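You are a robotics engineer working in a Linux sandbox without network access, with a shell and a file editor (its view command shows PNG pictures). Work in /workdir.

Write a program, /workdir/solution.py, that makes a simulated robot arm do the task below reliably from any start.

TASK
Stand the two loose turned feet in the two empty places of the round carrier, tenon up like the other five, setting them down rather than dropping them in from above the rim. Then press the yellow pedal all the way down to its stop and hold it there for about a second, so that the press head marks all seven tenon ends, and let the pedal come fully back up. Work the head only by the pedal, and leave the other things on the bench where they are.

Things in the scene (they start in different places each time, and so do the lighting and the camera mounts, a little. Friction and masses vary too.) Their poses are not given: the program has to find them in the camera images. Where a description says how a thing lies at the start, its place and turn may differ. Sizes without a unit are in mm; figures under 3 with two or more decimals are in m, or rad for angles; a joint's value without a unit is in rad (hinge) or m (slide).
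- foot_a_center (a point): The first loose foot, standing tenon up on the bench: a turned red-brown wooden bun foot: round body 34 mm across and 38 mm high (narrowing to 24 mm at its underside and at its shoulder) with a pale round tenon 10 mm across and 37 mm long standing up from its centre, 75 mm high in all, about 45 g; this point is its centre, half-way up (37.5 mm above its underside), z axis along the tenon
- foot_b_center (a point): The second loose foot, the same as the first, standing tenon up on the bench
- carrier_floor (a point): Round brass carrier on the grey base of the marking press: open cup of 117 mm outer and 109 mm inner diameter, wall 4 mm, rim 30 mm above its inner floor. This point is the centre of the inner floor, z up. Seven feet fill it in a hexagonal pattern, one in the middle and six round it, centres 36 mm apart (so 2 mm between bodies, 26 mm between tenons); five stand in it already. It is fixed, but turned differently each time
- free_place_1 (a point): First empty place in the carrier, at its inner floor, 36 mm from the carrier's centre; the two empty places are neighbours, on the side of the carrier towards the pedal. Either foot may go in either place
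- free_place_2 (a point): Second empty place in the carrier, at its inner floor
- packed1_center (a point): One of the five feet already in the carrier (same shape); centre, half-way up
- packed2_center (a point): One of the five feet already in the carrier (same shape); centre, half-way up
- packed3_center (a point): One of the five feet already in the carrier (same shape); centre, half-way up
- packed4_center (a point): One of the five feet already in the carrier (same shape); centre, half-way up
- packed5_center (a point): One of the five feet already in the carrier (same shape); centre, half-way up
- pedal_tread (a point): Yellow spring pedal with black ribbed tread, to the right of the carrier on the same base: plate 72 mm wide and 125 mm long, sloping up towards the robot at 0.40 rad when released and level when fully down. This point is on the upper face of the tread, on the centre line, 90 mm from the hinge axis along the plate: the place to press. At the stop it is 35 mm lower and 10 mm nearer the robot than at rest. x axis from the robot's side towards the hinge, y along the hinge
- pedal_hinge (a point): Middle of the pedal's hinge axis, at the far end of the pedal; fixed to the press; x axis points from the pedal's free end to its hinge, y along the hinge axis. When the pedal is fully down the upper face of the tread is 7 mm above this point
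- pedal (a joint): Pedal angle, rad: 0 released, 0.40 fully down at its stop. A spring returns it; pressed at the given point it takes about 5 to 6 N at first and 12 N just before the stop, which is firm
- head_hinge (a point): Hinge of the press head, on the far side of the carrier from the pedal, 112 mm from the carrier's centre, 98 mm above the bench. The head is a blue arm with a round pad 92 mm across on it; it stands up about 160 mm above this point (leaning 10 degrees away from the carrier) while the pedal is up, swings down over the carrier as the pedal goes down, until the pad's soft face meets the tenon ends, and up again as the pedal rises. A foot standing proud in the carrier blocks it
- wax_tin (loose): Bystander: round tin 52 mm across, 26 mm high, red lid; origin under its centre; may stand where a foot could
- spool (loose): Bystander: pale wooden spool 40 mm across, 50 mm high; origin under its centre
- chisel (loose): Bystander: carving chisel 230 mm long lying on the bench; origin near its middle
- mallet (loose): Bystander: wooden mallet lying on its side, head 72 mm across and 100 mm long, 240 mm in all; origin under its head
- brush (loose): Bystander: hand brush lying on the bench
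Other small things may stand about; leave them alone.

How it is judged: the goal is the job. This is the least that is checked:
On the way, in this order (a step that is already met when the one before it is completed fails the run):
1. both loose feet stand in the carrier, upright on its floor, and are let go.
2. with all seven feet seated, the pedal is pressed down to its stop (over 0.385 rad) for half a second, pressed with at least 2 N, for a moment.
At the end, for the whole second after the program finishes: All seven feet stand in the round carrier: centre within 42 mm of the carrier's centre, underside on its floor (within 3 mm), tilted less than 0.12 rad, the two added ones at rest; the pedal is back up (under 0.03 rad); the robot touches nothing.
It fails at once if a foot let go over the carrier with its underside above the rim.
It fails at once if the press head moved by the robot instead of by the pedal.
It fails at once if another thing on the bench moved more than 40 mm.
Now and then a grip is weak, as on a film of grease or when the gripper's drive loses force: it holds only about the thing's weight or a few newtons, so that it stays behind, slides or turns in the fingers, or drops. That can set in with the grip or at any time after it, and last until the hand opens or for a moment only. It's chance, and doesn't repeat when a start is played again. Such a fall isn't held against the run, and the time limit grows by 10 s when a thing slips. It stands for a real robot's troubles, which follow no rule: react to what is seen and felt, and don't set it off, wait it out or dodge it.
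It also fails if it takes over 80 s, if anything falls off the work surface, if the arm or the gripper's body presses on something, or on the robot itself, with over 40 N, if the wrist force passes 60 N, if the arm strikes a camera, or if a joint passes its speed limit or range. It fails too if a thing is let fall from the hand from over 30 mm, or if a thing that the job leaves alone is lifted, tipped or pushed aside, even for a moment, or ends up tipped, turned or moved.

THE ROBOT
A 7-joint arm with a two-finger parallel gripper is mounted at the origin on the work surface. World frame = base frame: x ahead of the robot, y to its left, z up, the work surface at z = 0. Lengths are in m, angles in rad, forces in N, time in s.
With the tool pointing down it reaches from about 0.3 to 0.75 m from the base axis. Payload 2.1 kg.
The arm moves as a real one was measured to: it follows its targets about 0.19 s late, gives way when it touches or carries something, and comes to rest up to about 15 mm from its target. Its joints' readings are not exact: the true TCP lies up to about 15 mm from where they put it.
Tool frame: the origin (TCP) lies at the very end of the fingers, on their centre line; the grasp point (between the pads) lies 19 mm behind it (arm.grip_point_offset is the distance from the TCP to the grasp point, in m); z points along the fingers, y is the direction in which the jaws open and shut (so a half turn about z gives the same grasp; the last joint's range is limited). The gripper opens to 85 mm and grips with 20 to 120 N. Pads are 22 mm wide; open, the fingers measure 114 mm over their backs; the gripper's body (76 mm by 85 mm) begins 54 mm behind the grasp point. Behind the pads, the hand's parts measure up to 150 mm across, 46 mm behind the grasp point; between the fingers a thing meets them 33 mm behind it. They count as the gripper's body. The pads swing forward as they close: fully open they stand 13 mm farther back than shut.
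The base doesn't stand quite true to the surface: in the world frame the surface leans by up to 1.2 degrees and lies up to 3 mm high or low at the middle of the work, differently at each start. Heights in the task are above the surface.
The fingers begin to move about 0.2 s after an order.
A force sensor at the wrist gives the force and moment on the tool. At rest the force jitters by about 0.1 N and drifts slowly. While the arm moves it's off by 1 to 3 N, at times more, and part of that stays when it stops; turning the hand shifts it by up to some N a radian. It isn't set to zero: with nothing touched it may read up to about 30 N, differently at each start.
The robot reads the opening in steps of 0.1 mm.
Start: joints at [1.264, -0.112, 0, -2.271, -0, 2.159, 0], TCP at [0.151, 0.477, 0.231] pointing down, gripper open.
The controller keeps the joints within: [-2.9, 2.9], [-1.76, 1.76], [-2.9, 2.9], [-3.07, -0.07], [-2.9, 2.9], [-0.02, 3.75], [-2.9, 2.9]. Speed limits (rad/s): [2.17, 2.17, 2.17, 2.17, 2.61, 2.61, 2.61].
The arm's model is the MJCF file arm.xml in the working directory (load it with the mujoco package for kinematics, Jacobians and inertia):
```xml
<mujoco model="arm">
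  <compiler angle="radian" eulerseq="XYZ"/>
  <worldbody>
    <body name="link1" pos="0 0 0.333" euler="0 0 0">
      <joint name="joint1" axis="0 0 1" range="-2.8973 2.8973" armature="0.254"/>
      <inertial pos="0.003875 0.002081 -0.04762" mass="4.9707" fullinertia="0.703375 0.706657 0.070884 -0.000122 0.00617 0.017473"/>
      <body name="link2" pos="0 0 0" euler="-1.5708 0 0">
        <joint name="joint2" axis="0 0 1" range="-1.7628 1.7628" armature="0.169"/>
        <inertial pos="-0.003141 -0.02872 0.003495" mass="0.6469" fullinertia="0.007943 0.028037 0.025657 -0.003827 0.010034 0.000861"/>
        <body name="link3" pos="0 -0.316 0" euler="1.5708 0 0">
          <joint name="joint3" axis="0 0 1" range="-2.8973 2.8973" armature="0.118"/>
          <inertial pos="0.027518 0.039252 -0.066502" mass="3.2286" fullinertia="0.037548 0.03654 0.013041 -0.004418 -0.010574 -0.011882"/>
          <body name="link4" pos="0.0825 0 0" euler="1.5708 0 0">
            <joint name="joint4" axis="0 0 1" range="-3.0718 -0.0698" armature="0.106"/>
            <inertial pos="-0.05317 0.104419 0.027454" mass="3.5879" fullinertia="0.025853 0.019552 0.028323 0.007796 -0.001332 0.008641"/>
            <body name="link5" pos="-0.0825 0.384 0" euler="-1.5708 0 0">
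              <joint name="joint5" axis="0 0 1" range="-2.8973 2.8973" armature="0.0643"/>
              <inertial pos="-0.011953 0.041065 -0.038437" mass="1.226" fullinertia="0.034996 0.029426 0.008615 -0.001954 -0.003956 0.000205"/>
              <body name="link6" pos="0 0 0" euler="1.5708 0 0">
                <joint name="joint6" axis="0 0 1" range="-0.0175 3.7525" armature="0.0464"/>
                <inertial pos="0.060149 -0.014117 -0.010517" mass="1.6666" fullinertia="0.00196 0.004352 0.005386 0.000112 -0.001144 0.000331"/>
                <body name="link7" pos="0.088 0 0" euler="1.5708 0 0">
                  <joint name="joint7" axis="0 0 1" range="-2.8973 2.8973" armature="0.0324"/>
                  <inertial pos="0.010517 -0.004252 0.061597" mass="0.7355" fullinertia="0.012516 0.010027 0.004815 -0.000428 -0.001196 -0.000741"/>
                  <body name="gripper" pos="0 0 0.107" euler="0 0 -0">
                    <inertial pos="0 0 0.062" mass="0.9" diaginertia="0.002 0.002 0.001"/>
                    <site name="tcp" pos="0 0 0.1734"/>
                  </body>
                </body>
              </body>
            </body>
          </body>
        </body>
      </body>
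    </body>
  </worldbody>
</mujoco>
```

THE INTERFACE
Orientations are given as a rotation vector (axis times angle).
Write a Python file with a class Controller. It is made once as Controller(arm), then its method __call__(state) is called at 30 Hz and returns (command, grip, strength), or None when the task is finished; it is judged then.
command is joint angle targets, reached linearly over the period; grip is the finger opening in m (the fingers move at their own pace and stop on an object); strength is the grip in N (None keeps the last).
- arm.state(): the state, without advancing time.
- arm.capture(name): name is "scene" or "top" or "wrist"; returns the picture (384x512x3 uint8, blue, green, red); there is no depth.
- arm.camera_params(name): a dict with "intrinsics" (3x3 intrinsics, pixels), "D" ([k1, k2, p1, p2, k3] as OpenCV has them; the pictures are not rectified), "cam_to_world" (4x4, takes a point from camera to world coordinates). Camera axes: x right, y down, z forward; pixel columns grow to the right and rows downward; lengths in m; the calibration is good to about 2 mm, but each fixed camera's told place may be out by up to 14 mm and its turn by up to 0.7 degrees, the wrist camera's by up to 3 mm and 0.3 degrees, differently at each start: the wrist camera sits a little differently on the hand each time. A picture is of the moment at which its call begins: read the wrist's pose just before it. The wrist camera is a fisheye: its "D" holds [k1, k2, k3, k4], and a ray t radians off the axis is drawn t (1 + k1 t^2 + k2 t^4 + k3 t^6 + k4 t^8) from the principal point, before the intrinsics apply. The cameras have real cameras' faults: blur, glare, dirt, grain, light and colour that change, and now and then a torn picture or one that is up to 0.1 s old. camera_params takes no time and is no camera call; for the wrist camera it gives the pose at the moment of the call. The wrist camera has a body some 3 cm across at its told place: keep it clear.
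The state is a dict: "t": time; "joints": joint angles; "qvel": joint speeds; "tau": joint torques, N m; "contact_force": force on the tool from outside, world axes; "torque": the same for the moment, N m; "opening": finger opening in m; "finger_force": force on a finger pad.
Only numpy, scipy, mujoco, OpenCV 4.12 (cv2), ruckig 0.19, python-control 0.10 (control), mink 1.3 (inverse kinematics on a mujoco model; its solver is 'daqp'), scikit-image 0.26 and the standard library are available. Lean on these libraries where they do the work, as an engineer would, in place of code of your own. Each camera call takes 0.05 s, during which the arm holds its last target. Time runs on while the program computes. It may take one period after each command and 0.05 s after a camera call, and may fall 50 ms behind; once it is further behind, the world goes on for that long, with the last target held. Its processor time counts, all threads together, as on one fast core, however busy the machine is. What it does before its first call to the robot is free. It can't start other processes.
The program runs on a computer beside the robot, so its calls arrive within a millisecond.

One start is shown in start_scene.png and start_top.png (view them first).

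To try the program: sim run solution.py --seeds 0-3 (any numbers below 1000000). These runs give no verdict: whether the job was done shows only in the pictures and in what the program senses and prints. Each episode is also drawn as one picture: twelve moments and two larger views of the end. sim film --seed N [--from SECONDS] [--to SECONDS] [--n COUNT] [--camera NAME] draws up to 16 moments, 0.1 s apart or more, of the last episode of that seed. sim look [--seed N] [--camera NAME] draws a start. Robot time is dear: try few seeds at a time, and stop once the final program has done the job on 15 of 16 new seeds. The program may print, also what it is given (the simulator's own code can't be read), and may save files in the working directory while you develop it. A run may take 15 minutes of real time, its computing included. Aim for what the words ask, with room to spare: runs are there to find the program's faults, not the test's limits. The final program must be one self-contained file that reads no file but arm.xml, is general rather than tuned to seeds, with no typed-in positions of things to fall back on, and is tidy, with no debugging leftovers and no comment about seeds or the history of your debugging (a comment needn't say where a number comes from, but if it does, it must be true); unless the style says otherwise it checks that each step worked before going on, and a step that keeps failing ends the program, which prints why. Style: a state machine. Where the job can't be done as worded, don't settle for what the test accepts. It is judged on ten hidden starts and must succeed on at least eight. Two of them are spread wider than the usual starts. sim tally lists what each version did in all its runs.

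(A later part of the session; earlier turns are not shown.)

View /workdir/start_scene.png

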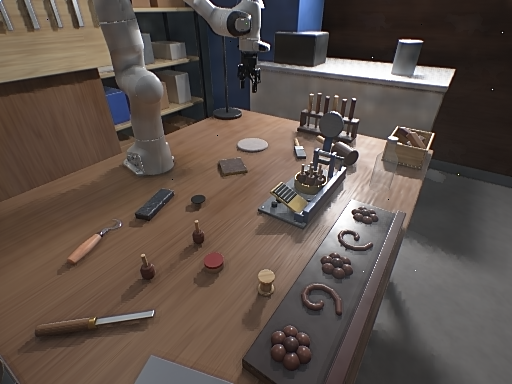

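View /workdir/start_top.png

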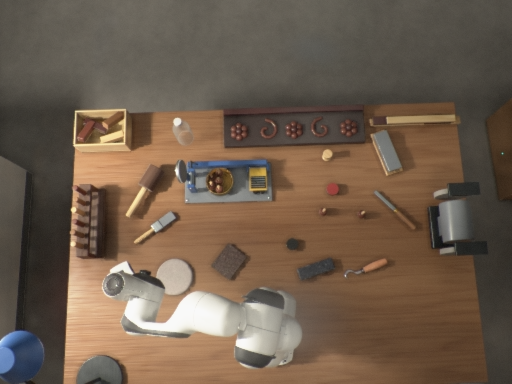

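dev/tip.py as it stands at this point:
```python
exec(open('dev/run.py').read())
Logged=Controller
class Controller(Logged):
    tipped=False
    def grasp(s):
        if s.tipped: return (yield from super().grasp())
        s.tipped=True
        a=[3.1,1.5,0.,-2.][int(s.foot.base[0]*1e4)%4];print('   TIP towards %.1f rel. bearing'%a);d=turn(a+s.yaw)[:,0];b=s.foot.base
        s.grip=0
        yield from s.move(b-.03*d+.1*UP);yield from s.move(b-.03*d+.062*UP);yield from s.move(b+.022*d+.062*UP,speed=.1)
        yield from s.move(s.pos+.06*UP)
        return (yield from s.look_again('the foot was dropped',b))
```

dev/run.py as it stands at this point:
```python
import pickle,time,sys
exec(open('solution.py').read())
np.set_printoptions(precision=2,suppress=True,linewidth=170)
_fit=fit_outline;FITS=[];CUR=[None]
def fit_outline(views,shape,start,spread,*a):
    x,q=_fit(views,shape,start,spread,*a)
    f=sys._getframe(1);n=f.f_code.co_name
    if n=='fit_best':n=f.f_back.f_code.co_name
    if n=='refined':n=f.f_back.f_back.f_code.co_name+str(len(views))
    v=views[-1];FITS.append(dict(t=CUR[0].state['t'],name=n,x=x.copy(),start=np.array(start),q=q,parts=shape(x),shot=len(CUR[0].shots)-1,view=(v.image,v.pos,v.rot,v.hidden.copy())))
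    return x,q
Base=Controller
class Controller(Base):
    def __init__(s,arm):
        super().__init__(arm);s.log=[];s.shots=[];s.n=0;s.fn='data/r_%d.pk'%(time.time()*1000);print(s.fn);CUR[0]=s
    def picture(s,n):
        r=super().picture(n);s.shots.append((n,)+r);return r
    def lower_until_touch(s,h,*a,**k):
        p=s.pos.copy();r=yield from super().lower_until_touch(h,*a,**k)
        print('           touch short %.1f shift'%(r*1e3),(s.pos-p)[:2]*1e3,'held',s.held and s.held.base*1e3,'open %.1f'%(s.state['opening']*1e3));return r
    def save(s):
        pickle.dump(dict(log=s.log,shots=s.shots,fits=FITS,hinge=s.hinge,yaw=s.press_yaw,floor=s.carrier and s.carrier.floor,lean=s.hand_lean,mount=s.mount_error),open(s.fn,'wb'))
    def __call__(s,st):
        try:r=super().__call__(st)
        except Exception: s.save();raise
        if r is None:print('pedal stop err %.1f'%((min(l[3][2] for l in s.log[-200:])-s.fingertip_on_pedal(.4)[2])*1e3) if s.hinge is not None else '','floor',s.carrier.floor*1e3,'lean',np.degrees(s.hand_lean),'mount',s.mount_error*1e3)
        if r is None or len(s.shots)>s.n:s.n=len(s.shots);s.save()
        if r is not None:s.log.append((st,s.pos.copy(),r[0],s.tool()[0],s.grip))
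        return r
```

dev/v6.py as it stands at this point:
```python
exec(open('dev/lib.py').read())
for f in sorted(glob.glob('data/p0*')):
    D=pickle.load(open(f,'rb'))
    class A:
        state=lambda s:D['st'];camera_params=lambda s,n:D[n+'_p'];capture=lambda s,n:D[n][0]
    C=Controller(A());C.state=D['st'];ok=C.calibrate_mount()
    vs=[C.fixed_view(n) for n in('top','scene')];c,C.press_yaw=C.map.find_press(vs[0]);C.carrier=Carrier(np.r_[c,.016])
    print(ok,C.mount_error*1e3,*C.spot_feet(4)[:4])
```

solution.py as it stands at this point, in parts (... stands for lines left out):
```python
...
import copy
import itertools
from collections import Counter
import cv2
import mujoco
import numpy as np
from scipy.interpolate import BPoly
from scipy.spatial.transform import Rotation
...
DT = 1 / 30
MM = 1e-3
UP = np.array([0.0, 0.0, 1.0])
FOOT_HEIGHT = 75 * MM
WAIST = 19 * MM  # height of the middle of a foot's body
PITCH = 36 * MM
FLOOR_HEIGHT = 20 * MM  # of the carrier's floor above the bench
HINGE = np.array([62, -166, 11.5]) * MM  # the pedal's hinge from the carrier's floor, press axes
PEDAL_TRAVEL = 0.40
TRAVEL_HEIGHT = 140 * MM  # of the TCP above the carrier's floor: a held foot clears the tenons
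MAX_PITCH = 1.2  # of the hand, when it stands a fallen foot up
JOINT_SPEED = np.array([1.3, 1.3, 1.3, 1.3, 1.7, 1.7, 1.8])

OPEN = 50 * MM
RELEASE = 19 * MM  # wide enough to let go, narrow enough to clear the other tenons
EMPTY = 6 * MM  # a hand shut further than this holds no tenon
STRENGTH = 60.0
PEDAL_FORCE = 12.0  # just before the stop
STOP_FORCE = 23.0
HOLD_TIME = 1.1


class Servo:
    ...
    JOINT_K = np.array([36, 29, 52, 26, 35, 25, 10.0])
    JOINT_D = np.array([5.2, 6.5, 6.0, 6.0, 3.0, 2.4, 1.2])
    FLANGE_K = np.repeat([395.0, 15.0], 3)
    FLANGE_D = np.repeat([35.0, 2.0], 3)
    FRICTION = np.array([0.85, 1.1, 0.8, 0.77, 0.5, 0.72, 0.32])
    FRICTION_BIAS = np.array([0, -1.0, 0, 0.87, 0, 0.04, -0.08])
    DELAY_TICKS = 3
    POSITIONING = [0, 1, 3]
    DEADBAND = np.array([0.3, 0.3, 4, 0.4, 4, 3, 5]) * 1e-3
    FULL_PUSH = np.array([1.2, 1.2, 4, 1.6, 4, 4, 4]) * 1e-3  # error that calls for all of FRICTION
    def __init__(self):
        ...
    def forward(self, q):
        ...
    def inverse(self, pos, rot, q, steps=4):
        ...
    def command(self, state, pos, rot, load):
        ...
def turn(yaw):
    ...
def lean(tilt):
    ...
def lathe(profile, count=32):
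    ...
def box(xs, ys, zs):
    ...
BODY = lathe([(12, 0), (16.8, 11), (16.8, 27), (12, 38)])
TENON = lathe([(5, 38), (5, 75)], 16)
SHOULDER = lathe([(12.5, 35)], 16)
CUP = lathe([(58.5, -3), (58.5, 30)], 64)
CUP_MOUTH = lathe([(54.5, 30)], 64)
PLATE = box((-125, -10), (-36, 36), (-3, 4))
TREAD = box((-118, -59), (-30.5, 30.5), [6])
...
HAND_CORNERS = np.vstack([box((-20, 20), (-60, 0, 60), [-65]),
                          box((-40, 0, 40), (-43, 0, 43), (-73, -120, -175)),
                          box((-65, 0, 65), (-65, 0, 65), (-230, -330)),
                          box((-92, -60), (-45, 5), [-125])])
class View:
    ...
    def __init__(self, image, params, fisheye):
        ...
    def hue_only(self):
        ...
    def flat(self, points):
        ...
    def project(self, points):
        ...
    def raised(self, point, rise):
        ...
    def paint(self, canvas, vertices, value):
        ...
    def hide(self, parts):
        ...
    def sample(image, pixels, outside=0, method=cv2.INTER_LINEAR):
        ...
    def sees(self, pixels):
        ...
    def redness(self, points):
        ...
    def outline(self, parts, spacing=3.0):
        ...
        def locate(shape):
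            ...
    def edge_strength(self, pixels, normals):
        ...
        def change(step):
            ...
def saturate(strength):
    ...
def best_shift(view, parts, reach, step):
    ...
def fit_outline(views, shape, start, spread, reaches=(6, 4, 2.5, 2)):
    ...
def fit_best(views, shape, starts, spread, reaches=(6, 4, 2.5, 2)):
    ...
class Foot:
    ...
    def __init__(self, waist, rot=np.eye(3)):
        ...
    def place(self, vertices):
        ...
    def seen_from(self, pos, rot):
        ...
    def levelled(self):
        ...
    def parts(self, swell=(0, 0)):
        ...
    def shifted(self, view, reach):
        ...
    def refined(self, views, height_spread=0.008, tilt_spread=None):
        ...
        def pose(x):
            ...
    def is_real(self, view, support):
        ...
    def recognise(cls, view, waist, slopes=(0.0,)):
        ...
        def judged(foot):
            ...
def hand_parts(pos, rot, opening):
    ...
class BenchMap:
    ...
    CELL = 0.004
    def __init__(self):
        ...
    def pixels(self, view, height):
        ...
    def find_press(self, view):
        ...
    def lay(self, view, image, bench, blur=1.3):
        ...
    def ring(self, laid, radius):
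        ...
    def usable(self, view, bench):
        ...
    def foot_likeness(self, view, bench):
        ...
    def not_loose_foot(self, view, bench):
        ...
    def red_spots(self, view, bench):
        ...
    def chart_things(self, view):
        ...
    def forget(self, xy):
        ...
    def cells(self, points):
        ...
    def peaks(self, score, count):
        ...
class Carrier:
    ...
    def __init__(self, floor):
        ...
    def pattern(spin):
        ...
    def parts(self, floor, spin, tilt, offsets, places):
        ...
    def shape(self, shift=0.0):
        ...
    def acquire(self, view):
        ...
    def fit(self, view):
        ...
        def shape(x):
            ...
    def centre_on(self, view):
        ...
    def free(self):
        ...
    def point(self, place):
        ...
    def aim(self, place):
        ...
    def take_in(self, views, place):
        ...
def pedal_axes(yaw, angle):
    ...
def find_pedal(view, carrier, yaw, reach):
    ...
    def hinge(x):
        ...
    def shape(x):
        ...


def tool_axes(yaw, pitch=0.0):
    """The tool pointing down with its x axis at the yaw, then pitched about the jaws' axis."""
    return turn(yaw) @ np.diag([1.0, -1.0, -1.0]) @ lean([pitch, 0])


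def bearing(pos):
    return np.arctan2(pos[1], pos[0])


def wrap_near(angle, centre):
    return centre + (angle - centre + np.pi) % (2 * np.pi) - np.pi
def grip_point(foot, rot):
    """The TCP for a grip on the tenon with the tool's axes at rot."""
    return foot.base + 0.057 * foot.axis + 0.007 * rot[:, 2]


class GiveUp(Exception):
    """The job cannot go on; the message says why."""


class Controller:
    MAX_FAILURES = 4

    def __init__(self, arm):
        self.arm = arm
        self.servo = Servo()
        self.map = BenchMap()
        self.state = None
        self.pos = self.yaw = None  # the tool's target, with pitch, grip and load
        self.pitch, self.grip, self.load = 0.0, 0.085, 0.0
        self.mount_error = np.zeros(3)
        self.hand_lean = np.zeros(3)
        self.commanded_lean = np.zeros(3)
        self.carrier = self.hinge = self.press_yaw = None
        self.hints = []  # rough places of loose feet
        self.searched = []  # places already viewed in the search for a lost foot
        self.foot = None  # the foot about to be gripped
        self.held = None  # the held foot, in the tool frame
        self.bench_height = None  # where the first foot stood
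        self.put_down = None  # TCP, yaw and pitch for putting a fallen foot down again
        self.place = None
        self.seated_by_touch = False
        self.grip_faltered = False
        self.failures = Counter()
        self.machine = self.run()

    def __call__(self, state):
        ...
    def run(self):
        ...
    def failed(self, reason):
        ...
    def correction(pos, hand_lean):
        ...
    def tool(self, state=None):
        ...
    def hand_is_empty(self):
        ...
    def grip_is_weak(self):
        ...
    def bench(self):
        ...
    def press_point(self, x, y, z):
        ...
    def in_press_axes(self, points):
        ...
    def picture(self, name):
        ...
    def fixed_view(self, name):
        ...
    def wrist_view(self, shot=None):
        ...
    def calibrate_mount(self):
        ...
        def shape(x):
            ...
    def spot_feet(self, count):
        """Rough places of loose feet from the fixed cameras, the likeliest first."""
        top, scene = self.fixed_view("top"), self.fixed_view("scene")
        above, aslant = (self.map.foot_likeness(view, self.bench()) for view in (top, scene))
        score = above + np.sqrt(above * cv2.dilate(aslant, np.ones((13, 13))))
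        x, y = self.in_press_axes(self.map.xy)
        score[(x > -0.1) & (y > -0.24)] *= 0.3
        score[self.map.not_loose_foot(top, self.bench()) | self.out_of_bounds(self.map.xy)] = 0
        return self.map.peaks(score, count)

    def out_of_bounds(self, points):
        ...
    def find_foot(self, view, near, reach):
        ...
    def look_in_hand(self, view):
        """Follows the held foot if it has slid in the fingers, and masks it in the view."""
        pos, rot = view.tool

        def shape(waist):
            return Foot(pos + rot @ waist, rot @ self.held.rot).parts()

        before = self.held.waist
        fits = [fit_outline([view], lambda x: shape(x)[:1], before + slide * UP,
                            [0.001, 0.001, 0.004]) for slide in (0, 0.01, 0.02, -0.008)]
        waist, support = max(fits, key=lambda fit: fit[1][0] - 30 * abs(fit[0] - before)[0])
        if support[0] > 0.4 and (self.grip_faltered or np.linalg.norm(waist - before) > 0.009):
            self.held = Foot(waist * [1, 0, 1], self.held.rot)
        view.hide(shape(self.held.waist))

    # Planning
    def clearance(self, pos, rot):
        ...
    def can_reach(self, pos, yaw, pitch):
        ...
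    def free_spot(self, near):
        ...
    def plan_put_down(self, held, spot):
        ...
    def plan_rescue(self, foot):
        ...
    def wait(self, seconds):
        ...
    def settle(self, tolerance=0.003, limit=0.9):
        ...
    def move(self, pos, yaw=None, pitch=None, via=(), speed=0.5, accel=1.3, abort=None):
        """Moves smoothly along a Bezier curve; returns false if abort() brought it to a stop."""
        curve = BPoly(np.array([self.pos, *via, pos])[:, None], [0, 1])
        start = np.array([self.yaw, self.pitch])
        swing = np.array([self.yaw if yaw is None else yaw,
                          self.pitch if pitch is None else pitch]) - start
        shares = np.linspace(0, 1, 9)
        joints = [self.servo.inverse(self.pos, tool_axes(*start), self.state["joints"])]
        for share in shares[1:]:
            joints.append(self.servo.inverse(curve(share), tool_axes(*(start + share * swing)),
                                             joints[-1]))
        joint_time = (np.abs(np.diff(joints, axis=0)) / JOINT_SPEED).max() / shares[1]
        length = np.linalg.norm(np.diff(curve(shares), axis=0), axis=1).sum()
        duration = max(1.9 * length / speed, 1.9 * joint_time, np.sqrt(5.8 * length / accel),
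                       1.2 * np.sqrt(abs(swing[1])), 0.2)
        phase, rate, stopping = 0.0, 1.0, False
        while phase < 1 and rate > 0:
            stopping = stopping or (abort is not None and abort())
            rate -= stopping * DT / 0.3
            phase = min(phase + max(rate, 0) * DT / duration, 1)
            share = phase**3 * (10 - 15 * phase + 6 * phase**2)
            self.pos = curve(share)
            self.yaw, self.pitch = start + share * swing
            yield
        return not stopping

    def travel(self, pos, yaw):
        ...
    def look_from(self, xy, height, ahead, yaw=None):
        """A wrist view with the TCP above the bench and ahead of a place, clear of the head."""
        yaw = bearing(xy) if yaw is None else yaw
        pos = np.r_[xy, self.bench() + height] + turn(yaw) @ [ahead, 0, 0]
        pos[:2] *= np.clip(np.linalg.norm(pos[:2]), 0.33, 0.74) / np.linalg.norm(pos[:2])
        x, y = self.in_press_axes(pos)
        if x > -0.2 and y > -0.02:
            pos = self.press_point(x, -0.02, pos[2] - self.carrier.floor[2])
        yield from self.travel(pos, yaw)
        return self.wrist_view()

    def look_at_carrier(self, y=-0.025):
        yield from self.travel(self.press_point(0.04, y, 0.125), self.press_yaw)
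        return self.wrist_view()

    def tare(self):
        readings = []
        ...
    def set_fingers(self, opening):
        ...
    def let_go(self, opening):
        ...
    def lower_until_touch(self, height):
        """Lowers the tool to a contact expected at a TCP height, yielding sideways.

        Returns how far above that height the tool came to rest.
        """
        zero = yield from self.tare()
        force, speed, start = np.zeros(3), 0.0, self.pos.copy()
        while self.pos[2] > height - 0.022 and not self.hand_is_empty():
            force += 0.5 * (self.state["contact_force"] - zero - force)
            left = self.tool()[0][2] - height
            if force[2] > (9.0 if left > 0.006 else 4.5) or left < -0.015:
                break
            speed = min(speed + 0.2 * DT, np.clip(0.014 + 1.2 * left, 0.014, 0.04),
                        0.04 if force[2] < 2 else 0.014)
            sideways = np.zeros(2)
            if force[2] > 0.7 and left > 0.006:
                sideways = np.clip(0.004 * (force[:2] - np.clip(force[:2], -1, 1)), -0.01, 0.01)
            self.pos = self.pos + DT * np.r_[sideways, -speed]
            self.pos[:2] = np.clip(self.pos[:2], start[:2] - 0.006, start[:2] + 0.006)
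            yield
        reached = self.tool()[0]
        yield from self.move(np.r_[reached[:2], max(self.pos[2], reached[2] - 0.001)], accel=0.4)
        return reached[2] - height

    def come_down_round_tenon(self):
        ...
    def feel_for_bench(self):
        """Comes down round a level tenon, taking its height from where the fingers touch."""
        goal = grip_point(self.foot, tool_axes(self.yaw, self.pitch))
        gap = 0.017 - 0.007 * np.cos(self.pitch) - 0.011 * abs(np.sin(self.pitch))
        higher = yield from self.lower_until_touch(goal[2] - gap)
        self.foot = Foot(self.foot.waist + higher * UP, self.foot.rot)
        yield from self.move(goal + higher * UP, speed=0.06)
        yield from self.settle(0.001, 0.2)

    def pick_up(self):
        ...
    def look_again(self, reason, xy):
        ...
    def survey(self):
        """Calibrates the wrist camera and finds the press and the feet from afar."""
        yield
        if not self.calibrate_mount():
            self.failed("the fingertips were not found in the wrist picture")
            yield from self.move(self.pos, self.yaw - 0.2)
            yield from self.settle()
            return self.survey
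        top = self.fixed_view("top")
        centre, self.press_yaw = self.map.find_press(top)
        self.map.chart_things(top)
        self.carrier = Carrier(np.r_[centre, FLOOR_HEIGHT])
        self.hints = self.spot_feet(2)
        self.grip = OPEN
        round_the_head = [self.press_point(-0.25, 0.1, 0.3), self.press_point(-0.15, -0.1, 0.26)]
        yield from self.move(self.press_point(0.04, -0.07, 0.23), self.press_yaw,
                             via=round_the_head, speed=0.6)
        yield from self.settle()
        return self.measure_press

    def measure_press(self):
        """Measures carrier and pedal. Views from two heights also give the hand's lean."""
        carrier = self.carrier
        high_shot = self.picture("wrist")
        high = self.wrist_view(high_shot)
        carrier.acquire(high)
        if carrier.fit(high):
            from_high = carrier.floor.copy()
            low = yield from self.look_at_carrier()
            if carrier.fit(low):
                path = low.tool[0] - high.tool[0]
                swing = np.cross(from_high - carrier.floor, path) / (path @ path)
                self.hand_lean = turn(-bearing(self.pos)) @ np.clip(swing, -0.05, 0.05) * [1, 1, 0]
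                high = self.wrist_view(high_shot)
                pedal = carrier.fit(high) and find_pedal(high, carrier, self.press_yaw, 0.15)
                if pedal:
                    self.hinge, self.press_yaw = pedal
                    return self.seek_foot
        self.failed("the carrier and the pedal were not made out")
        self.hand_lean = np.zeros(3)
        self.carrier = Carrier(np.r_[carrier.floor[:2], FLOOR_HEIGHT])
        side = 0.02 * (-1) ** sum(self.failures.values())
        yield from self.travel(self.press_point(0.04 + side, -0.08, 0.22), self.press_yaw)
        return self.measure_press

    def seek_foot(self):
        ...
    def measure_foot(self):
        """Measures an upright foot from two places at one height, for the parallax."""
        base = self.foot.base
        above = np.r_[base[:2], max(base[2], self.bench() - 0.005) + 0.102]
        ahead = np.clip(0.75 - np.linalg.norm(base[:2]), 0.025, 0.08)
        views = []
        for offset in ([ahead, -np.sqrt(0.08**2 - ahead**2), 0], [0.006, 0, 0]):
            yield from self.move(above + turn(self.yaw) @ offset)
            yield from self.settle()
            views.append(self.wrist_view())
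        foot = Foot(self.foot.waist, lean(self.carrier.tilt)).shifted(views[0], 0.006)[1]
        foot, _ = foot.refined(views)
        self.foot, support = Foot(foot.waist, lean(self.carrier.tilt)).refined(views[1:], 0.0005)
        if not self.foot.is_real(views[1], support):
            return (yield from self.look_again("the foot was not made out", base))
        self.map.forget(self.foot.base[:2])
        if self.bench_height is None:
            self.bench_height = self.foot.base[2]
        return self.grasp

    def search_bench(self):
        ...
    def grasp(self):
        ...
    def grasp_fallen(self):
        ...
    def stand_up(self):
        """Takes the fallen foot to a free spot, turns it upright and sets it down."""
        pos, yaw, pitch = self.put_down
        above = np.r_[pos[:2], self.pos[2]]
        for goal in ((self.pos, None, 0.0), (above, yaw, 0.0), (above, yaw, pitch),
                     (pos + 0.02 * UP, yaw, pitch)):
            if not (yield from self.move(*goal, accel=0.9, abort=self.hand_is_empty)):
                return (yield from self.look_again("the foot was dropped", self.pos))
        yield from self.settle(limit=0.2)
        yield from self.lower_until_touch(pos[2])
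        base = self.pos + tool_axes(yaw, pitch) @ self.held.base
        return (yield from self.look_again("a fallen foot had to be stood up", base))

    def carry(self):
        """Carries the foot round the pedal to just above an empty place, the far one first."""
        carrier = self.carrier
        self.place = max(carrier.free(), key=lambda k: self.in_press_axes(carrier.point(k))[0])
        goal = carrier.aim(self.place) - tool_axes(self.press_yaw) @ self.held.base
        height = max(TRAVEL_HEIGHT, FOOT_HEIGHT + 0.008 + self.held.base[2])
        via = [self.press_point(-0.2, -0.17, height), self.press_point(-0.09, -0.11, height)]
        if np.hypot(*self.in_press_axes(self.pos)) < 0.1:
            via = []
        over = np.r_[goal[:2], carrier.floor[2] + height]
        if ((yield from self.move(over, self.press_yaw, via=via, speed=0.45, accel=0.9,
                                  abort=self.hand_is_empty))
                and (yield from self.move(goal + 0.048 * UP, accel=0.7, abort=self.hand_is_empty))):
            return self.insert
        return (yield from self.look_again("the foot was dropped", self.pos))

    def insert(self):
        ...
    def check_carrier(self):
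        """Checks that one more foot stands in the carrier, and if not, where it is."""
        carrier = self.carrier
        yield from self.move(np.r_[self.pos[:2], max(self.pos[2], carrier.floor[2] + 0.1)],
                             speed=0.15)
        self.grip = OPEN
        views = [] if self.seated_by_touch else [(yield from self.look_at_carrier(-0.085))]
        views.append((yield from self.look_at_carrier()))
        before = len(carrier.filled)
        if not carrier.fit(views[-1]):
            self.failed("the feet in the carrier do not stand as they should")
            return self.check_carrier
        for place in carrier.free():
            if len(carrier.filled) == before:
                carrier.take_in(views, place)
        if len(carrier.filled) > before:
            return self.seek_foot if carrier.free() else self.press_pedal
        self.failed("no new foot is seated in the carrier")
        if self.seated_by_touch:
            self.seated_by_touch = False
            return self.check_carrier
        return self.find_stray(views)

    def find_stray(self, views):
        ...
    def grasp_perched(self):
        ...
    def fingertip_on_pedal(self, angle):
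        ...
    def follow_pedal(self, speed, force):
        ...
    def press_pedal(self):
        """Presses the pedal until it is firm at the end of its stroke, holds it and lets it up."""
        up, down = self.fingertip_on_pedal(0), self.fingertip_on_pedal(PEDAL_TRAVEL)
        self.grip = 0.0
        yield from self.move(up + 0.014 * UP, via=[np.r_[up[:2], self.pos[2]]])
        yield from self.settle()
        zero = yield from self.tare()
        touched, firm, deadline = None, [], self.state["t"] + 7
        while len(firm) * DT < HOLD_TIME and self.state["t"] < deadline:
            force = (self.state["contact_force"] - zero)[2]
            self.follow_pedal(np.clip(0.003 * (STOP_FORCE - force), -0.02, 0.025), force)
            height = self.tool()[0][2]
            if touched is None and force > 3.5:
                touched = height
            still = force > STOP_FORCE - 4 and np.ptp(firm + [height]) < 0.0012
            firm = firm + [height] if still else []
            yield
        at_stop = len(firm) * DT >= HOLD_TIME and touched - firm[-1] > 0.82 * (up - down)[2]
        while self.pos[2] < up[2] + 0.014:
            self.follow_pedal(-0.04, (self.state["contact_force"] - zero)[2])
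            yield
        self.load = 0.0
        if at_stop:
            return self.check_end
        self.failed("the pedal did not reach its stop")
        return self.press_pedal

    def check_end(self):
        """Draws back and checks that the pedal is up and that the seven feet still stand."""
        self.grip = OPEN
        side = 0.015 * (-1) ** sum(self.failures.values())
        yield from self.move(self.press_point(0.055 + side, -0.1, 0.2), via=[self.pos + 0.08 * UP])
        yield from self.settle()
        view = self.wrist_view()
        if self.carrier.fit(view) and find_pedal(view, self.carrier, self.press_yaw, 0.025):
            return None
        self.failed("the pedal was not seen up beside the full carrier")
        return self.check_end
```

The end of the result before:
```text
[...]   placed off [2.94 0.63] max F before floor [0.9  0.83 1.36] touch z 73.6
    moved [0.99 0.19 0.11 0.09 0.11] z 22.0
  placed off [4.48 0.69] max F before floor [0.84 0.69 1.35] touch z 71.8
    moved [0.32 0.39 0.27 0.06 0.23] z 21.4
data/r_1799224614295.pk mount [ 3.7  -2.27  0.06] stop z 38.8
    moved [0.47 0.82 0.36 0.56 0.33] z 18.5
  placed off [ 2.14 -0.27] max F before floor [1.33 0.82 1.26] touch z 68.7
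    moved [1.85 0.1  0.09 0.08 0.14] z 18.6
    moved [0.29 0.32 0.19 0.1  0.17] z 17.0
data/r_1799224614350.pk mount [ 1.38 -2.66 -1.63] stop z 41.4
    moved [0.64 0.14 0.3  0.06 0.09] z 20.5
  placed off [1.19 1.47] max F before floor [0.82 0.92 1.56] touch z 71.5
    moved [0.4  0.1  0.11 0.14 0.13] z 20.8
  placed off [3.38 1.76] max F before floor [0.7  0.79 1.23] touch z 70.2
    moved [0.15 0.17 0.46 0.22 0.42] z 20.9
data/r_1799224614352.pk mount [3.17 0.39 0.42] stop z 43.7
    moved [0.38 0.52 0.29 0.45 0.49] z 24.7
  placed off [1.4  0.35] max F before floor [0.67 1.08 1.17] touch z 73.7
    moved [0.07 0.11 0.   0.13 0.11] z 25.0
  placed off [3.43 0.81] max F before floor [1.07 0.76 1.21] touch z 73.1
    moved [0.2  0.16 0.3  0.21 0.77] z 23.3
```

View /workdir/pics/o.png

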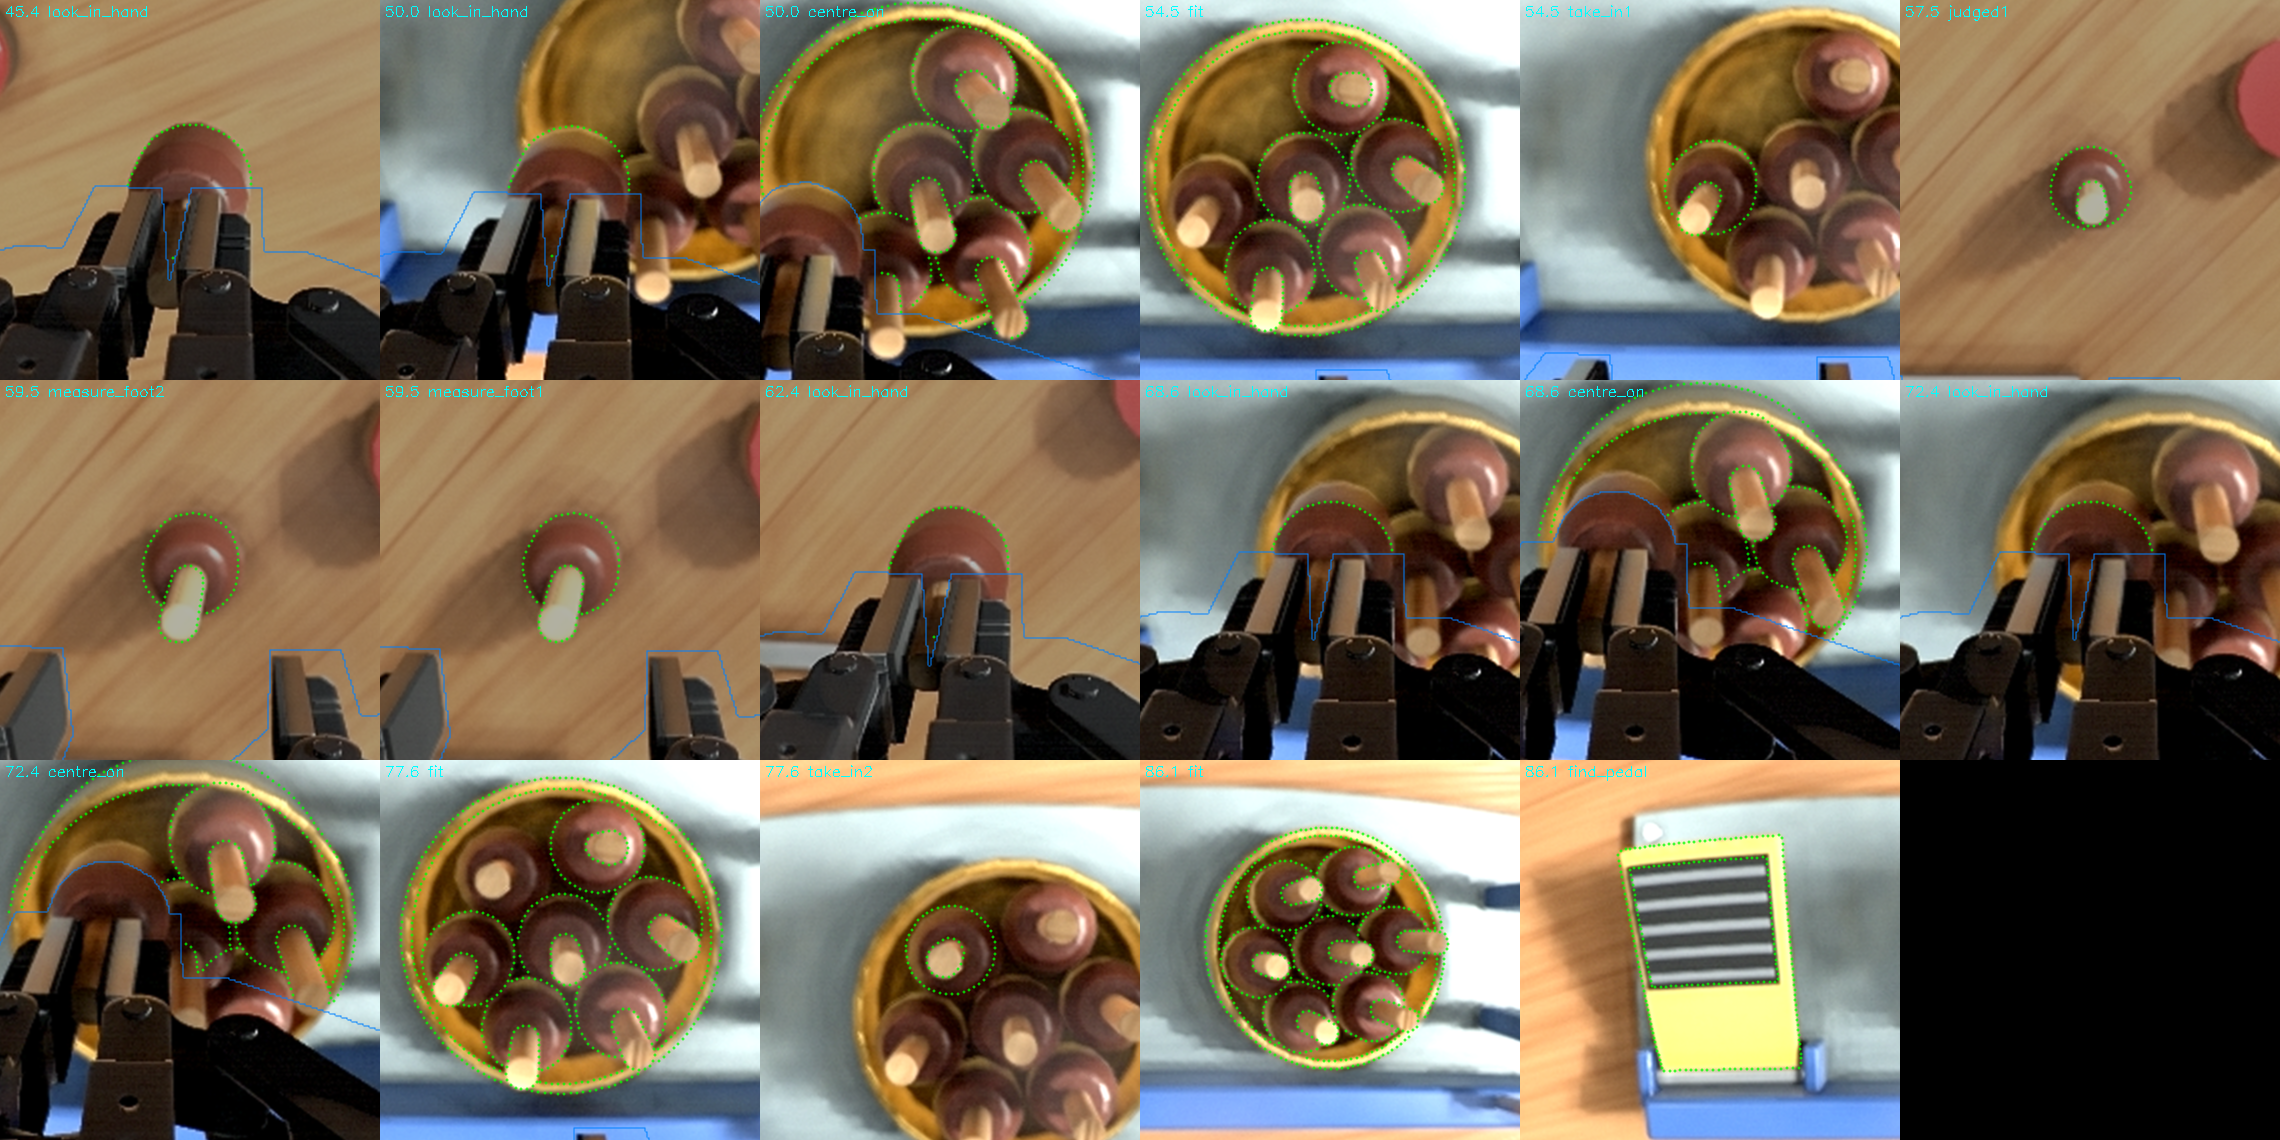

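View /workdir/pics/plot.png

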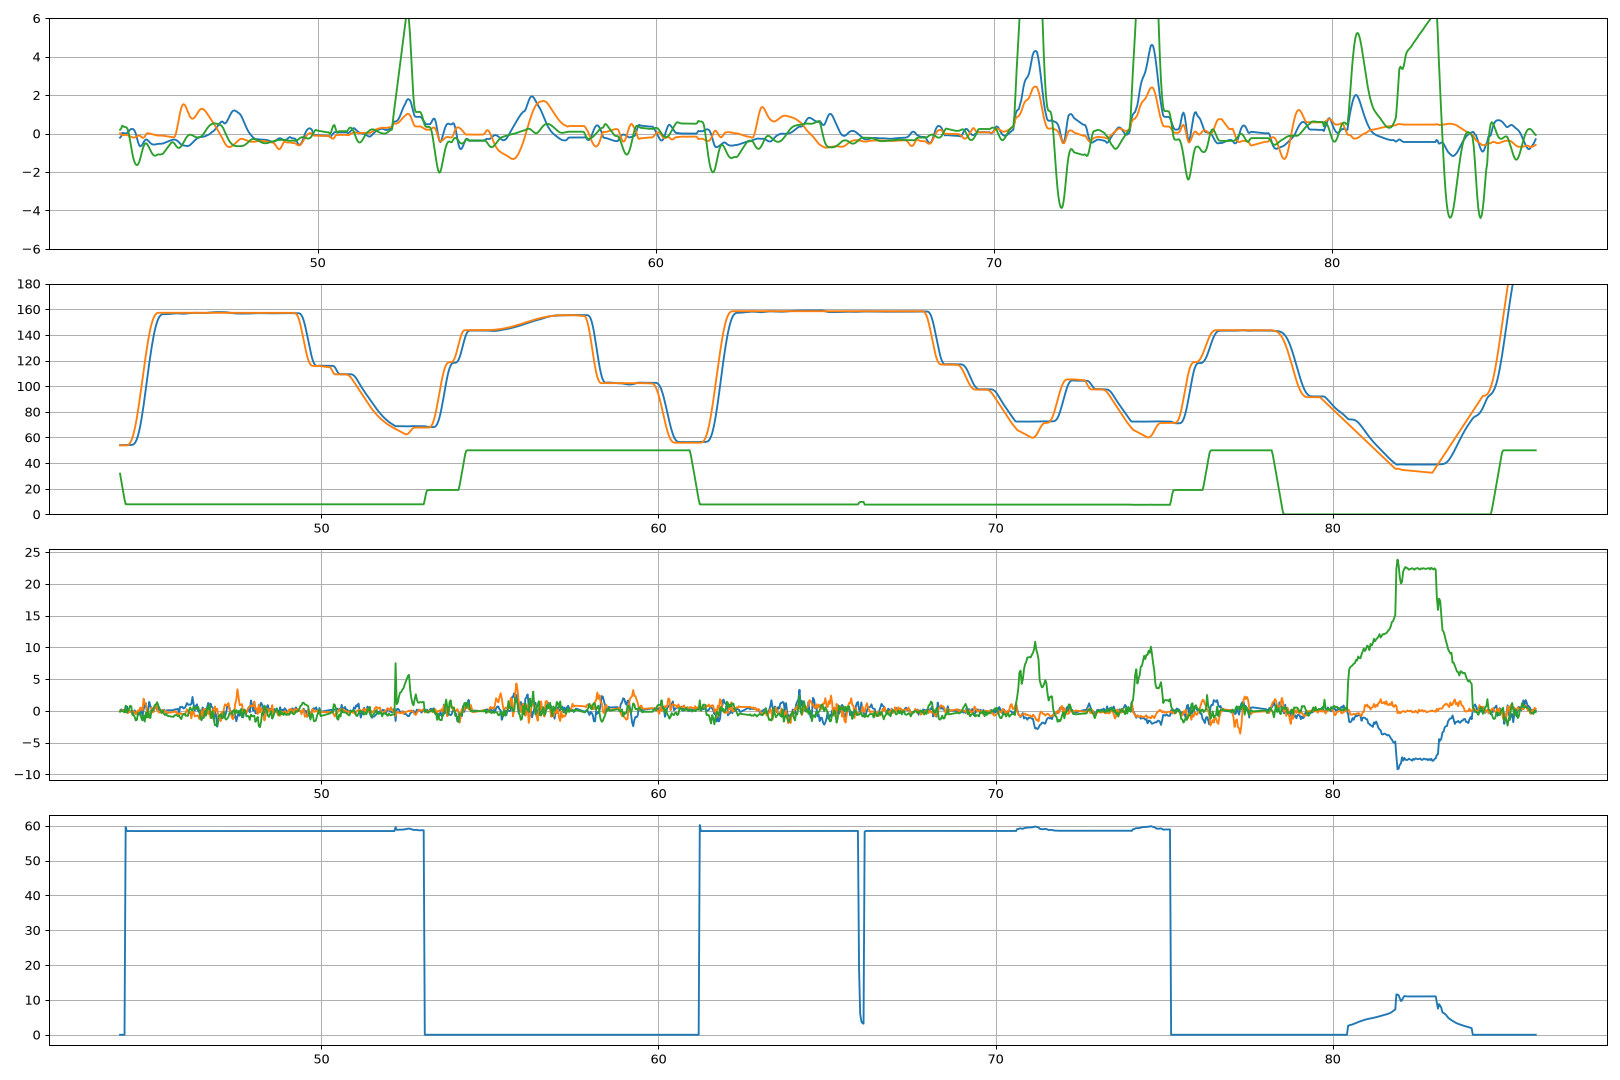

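```bash
cd /workdir; python - <<'E'
exec(open('dev/ed.py').read());e=Ed()
e.rep("EMPTY = 6 * MM","EMPTY = 4 * MM");e.rep("MAX_FAILURES = 4","MAX_FAILURES = 5")
e.rep("[1.3, 1.3, 1.3, 1.3, 1.7, 1.7, 1.8]","[1.4, 1.4, 1.4, 1.4, 1.7, 1.7, 1.8]")
e.span("        fits = [fit_outline([view], lambda x: shape(x)[:1]","        view.hide(shape(self.held.waist))",'''        fits = [fit_outline([view], lambda x: shape(x)[:1], before + slide * UP,
                            [0.001, 0.001, 0.004]) for slide in (0, 0.008, 0.016, 0.024)]
        merits = [support[0] - 30 * abs(waist - before)[0] - 4 * abs(waist - before)[2]
                  - (waist[2] < before[2] - 0.005) for waist, support in fits]
        waist = fits[np.argmax(merits)][0]
        if max(merits) > 0.4 and (self.grip_faltered or waist[2] > before[2] + 0.008):
            self.held = Foot(waist * [1, 0, 1], self.held.rot)
''')
e.rep("def bearing(pos):",'''def ease(phase):
    """Minimum-jerk progress from 0 to 1."""
    return phase**3 * (10 - 15 * phase + 6 * phase**2)


def within_reach(pos):
    radius = np.linalg.norm(pos[:2])
    return np.r_[pos[:2] * np.clip(radius, 0.33, 0.75) / radius, pos[2]]


def bearing(pos):''')
e.rep("shares = np.linspace(0, 1, 9)","shares = ease(np.linspace(0, 1, 13))")
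e.span("        joint_time =","        phase, rate",'''        joint_time = 12 * (np.abs(np.diff(joints, axis=0)) / JOINT_SPEED).max()
        steps = np.linalg.norm(np.diff(curve(shares), axis=0), axis=1)
        duration = max(12 * steps.max() / speed, joint_time, np.sqrt(5.8 * steps.sum() / accel),
                       1.2 * np.sqrt(abs(swing[1])), 0.2)
''')
e.rep("share = phase**3 * (10 - 15 * phase + 6 * phase**2)\n            self","share = ease(phase)\n            self")
e.rep("                                             joints[-1]))","                                             joints[-1], 3))")
e.span("        pos = np.r_[xy, self.bench() + height]","        x, y = self.in_press_axes(pos)",'''        pos = np.r_[xy, self.bench() + height] + turn(yaw) @ [ahead, self.sidestep(), 0]
        pos = within_reach(pos)
''')
e.span("    def look_at_carrier","    def tare",'''    def over_carrier(self, y, height):
        return within_reach(self.press_point(0.04 + self.sidestep() / 2, y + self.sidestep(), height))

    def look_at_carrier(self, y=-0.035):
        yield from self.travel(self.over_carrier(y, 0.125), self.press_yaw)
        return self.wrist_view()

''')
e.rep("    # Sensing\n",'''    def sidestep(self):
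        """A small shift of viewpoint that changes with each failure, against glare and dirt."""
        return (0.0, 0.015, -0.015)[self.failures.total() % 3]

    # Sensing
''')
e.rep("self.move(self.press_point(0.04, -0.07, 0.23), self.press_yaw,\n                             via=round_the_head, speed=0.6)","self.move(self.over_carrier(-0.065, 0.23), self.press_yaw,\n                             via=round_the_head, speed=0.6)")
e.rep("low = yield from self.look_at_carrier()","low = yield from self.look_at_carrier(-0.065)")
e.rep('''        side = 0.02 * (-1) ** sum(self.failures.values())
        yield from self.travel(self.press_point(0.04 + side, -0.08, 0.22), self.press_yaw)''','''        yield from self.travel(self.over_carrier(-0.065, 0.23), self.press_yaw)''')
e.rep('''        side = 0.015 * (-1) ** sum(self.failures.values())
        yield from self.move(self.press_point(0.055 + side, -0.1, 0.2), via''','''        yield from self.move(self.over_carrier(-0.09, 0.21), via''')
e.rep("self.look_at_carrier(-0.085)","self.look_at_carrier(-0.1)")
e.rep("0.025, 0.08)","0.015, 0.08)")
e.rep('''            self.pos = self.pos + DT * np.r_[sideways, -speed]
''','''            self.pos = self.pos + DT * np.r_[sideways, -speed]
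            self.load = 0.5 * max(force[2] - 1, 0)
''')
e.rep('''        reached = self.tool()[0]
        yield from self.move(np.r_[reached[:2], max(self.pos[2], reached[2] - 0.001)], accel=0.4)
        return reached[2] - height''','''        self.load = 0.0
        reached = self.tool()[0][2]
        yield from self.move(np.r_[self.pos[:2], max(self.pos[2], reached - 0.0005)], accel=0.4)
        return reached - height''')
e.rep("yield from self.move(goal + higher * UP, speed=0.06)","yield from self.move(goal + (higher - gap + 0.0035) * UP, speed=0.06)")
e.rep("        self.map.forget(self.foot.base[:2])\n","        self.grip = APPROACH\n        self.map.forget(self.foot.base[:2])\n")
e.rep("OPEN = 50 * MM\n","OPEN = 50 * MM\nAPPROACH = 34 * MM\n")
e.rep("        score[(x > -0.1) & (y > -0.24)] *= 0.3\n","        score[(x > -0.1) & (y > -0.24) | (self.map.tops > 0.1)] *= 0.3\n")
e.save()
e=Ed('dev/run.py');e.rep("Base=Controller",'''_real=Foot.is_real;REAL=[]
def is_real(s,view,q):
    r=_real(s,view,q);d=view.redness(s.place(np.vstack([SHOULDER,lathe([(11,19)],16)])))-view.redness(s.place(lathe([(1.5,60),(1.5,66),(1.5,72)],4)))
    REAL.append('%s%.2f/%.2f/%.2f'%('+' if r else '-',*q,d));return r
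Foot.is_real=is_real
Base=Controller''');e.rep("        if r is None:print(","        if r is None:print(*REAL[:14])\n        if r is None:print(");e.save()
e=Ed('dev/v6.py');e.rep("C.carrier=Carrier","C.map.chart_things(vs[0]);C.carrier=Carrier");e.save()
E
cat > dev/acc.py <<'E'
exec(open('dev/run.py').read())
Logged=Controller
class Controller(Logged):
    done=False
    def carry(s):
        if s.done: return (yield from super().carry())
        s.done=True;K=s.carrier;h=s.held.base[2]
        if MODE=='lean':
            mid=(K.point(1)+K.point(2))/2;d=K.point(1)-K.point(2);yaw=wrap_near(2*bearing(d),2*s.press_yaw)/2
            yield from s.move(mid+.14*UP,yaw);yield from s.move(mid+(h+.045)*UP)
            base=K.point(1)+.012*UP;p=.42*np.sign(d@turn(yaw)[:,0]);yield from s.move(mid+(h+.03)*UP);yield from s.move(base-tool_axes(yaw,p)@s.held.base,yaw,p,speed=.05)
            yield from s.let_go(.02);yield from s.move(s.pos+.06*UP,speed=.1);yield from s.move(s.pos,pitch=0.)
        else:
            a,b={'base':((-.12,-.09),(-.05,-.09)),'far':((-.05,-.36),(-.14,-.25))}[MODE];z=h+(.012 if MODE=='base' else 0)
            yield from s.move(s.press_point(*a,.14),s.press_yaw-1.2);yield from s.move(s.press_point(*a,z));yield from s.move(s.pos,pitch=.0)
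            goal=s.press_point(*b,z);t0=s.state['t']
            def rel():
                if s.state['t']>t0+.12:s.grip=.014;s.held=None
                return False
            yield from s.move(goal,speed=.3,accel=1.5,abort=rel);yield from s.move(s.pos+.09*UP)
            if MODE=='far':yield from s.move(s.press_point(-.12,-.08,.14))
        return (yield from s.look_again('the foot was dropped',s.pos))
E
for m in lean base far; do (echo "MODE='$m'"; cat dev/acc.py) > dev/acc_$m.py; done
python dev/v6.py | cut -c1-90; sim run dev/acc_lean.py --seeds 12; sim run dev/acc_base.py --seeds 13; sim run dev/acc_far.py --seeds 14
```

```text
True [ 3.03 -2.38 -1.86] [ 0.49 -0.32] [ 0.4 -0.2] [ 0.32 -0.12] [ 0.24 -0.48]
True [ 2.68  0.56 -1.41] [ 0.39 -0.15] [ 0.5  -0.46] [ 0.24 -0.38] [ 0.2  -0.44]
True [ 3.63 -1.85 -0.39] [ 0.59 -0.2 ] [ 0.57 -0.36] [ 0.36 -0.08] [ 0.2  -0.16]
True [-1.11 -2.13  0.02] [ 0.54 -0.22] [ 0.36 -0.38] [ 0.22 -0.26] [0.64 0.04]
True [ 1.1  -1.46 -2.24] [ 0.5  -0.12] [ 0.44 -0.36] [0.58 0.06] [ 0.54 -0.48]
True [ 0.69 -1.38  1.13] [ 0.46 -0.52] [ 0.48 -0.29] [ 0.79 -0.13] [ 0.19 -0.38]
True [ 1.51 -2.34 -2.97] [ 0.46 -0.42] [ 0.58 -0.29] [ 0.33 -0.12] [ 0.43 -0.6 ]
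True [ 1.54 -0.62 -1.49] [ 0.44 -0.32] [ 0.36 -0.34] [ 0.23 -0.12] [ 0.5  -0.06]
True [ 1.38 -2.65 -1.61] [ 0.36 -0.32] [ 0.49 -0.46] [ 0.34 -0.11] [ 0.78 -0.16]
True [ 2.11 -0.43 -1.31] [ 0.4  -0.32] [ 0.44 -0.54] [ 0.23 -0.27] [0.7  0.02]
True [3.15 0.4  0.37] [ 0.59 -0.33] [ 0.51 -0.46] [ 0.25 -0.25] [ 0.21 -0.36]
True [ 3.73 -2.28  0.05] [ 0.61 -0.29] [ 0.39 -0.39] [ 0.34 -0.61] [ 0.52 -0.  ]
True [ 0.32 -1.19 -2.81] [ 0.54 -0.19] [ 0.46 -0.42] [ 0.2  -0.36] [ 0.39 -0.58]
True [ 1.37 -2.94 -2.26] [ 0.41 -0.35] [ 0.58 -0.19] [ 0.21 -0.38] [ 0.38 -0.58]
True [ 2.69 -2.11 -1.49] [ 0.5  -0.11] [ 0.38 -0.33] [ 0.24 -0.47] [ 0.34 -0.62]
True [ 0.94  1.29 -2.87] [ 0.38 -0.45] [ 0.47 -0.31] [ 0.37 -0.6 ] [ 0.76 -0.16]
seed 12: ran (43.52 s, 0.93 s of it while the program computed)
  peaks (forces smoothed over 0.04 s; joint_speed as a share of its limit): {'wrist_N': 24.23, 'joint_speed': 0.61}
  printed:
    data/r_1799224866648.pk
      0.0 s  survey
      2.9 s  measure_press
      4.0 s  seek_foot
      5.9 s  measure_foot
      7.7 s  grasp
     10.4 s  carry
             the foot was dropped
     16.3 s  check_carrier
     18.2 s  seek_foot
     21.1 s  measure_foot
     22.9 s  grasp
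     25.6 s  carry
     29.8 s  insert
               touch short -0.9 shift [0. 0.] held [ 0.73 -0.1  50.7 ] open 7.7
     33.0 s  check_carrier
     34.3 s  press_pedal
     40.9 s  check_end
    Done: seven feet in the carrier, pedal pressed and back up.
    +0.87/0.95/0.38 +0.94/0.97/0.40 +0.95/1.00/0.35 +0.90/0.96/0.39 +0.87/0.94/0.38 +0.96/1.00/0.33
    pedal stop err -1.7 floor [569.87 246.1   23.45] lean [ 1.    1.67 -0.  ] mount [ 0.32 -1.2  -2.81]
seed 12 drawn, picture: /workdir/pics/film_35_12.png
1 run
seed 13: ran (51.73 s, 1.18 s of it while the program computed)
  peaks (forces smoothed over 0.04 s; joint_speed as a share of its limit): {'wrist_N': 23.45, 'joint_speed': 0.7}
  printed:
    data/r_1799224947449.pk
      0.0 s  survey
      2.9 s  measure_press
      4.1 s  seek_foot
      6.0 s  measure_foot
      7.9 s  grasp
     10.6 s  carry
             the foot was dropped
     14.8 s  seek_foot
     16.6 s  measure_foot
     18.4 s  grasp
     20.9 s  carry
     22.9 s  insert
               touch short -1.4 shift [0. 0.] held [-0.96 -0.24 50.66] open 8.0
     25.9 s  check_carrier
     27.2 s  seek_foot
     29.8 s  measure_foot
     31.6 s  grasp
     34.4 s  carry
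     38.0 s  insert
               touch short -0.9 shift [0. 0.] held [-1.53  0.23 50.54] open 7.9
     41.3 s  check_carrier
     42.7 s  press_pedal
     49.0 s  check_end
    Done: seven feet in the carrier, pedal pressed and back up.
    +0.90/1.00/0.43 +0.87/0.91/0.40 +0.93/0.96/0.45 +0.73/0.95/0.40 -0.57/0.48/-0.02 +0.89/1.00/0.36 +0.90/1.00/0.42 +0.89/0.88/0.43 +0.91/1.00/0.43
    pedal stop err 4.2 floor [583.24 214.84  22.92] lean [ 0.67  1.86 -0.  ] mount [ 1.37 -2.94 -2.26]
seed 13 drawn, picture: /workdir/pics/film_36_13.png
1 run
seed 14: ran (57.16 s, 1.89 s of it while the program computed)
  peaks (forces smoothed over 0.04 s; joint_speed as a share of its limit): {'wrist_N': 24.27, 'joint_speed': 0.7}
  printed:
    data/r_1799225034140.pk
      0.0 s  survey
      2.7 s  measure_press
      3.8 s  seek_foot
      5.6 s  measure_foot
      7.5 s  grasp
     10.1 s  carry
             the foot was dropped
     14.9 s  seek_foot
             no foot there
     16.4 s  search_bench
             a foot had to be searched for
     18.4 s  seek_foot
     20.4 s  measure_foot
     22.2 s  grasp
     24.9 s  carry
     27.3 s  insert
               touch short 1.2 shift [0. 0.] held [ 0.83  0.13 52.02] open 7.6
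     30.4 s  check_carrier
     32.8 s  seek_foot
     35.5 s  measure_foot
     37.5 s  grasp
     40.3 s  carry
     43.8 s  insert
               touch short -1.4 shift [0. 0.] held [ 0.33  0.14 50.58] open 7.9
     47.0 s  check_carrier
     48.3 s  press_pedal
     54.6 s  check_end
    Done: seven feet in the carrier, pedal pressed and back up.
    +0.92/0.91/0.46 +0.83/0.97/0.31 -0.26/0.27/-0.00 -0.31/0.42/0.01 -0.41/0.53/-0.01 -0.24/0.43/-0.04 -0.51/0.48/0.00 -0.56/0.43/0.01 -0.67/0.37/0.00 -0.56/0.42/-0.01 -0.23/0.28/-0.01 -0.30/0.51/-0.04 -0.33/0.49/0.04 -0.26/0.36/0.10
    pedal stop err 0.2 floor [501.32 238.67  19.65] lean [ 0.78  1.63 -0.  ] mount [ 2.68 -2.11 -1.54]
seed 14 drawn, picture: /workdir/pics/film_37_14.png
1 run
```

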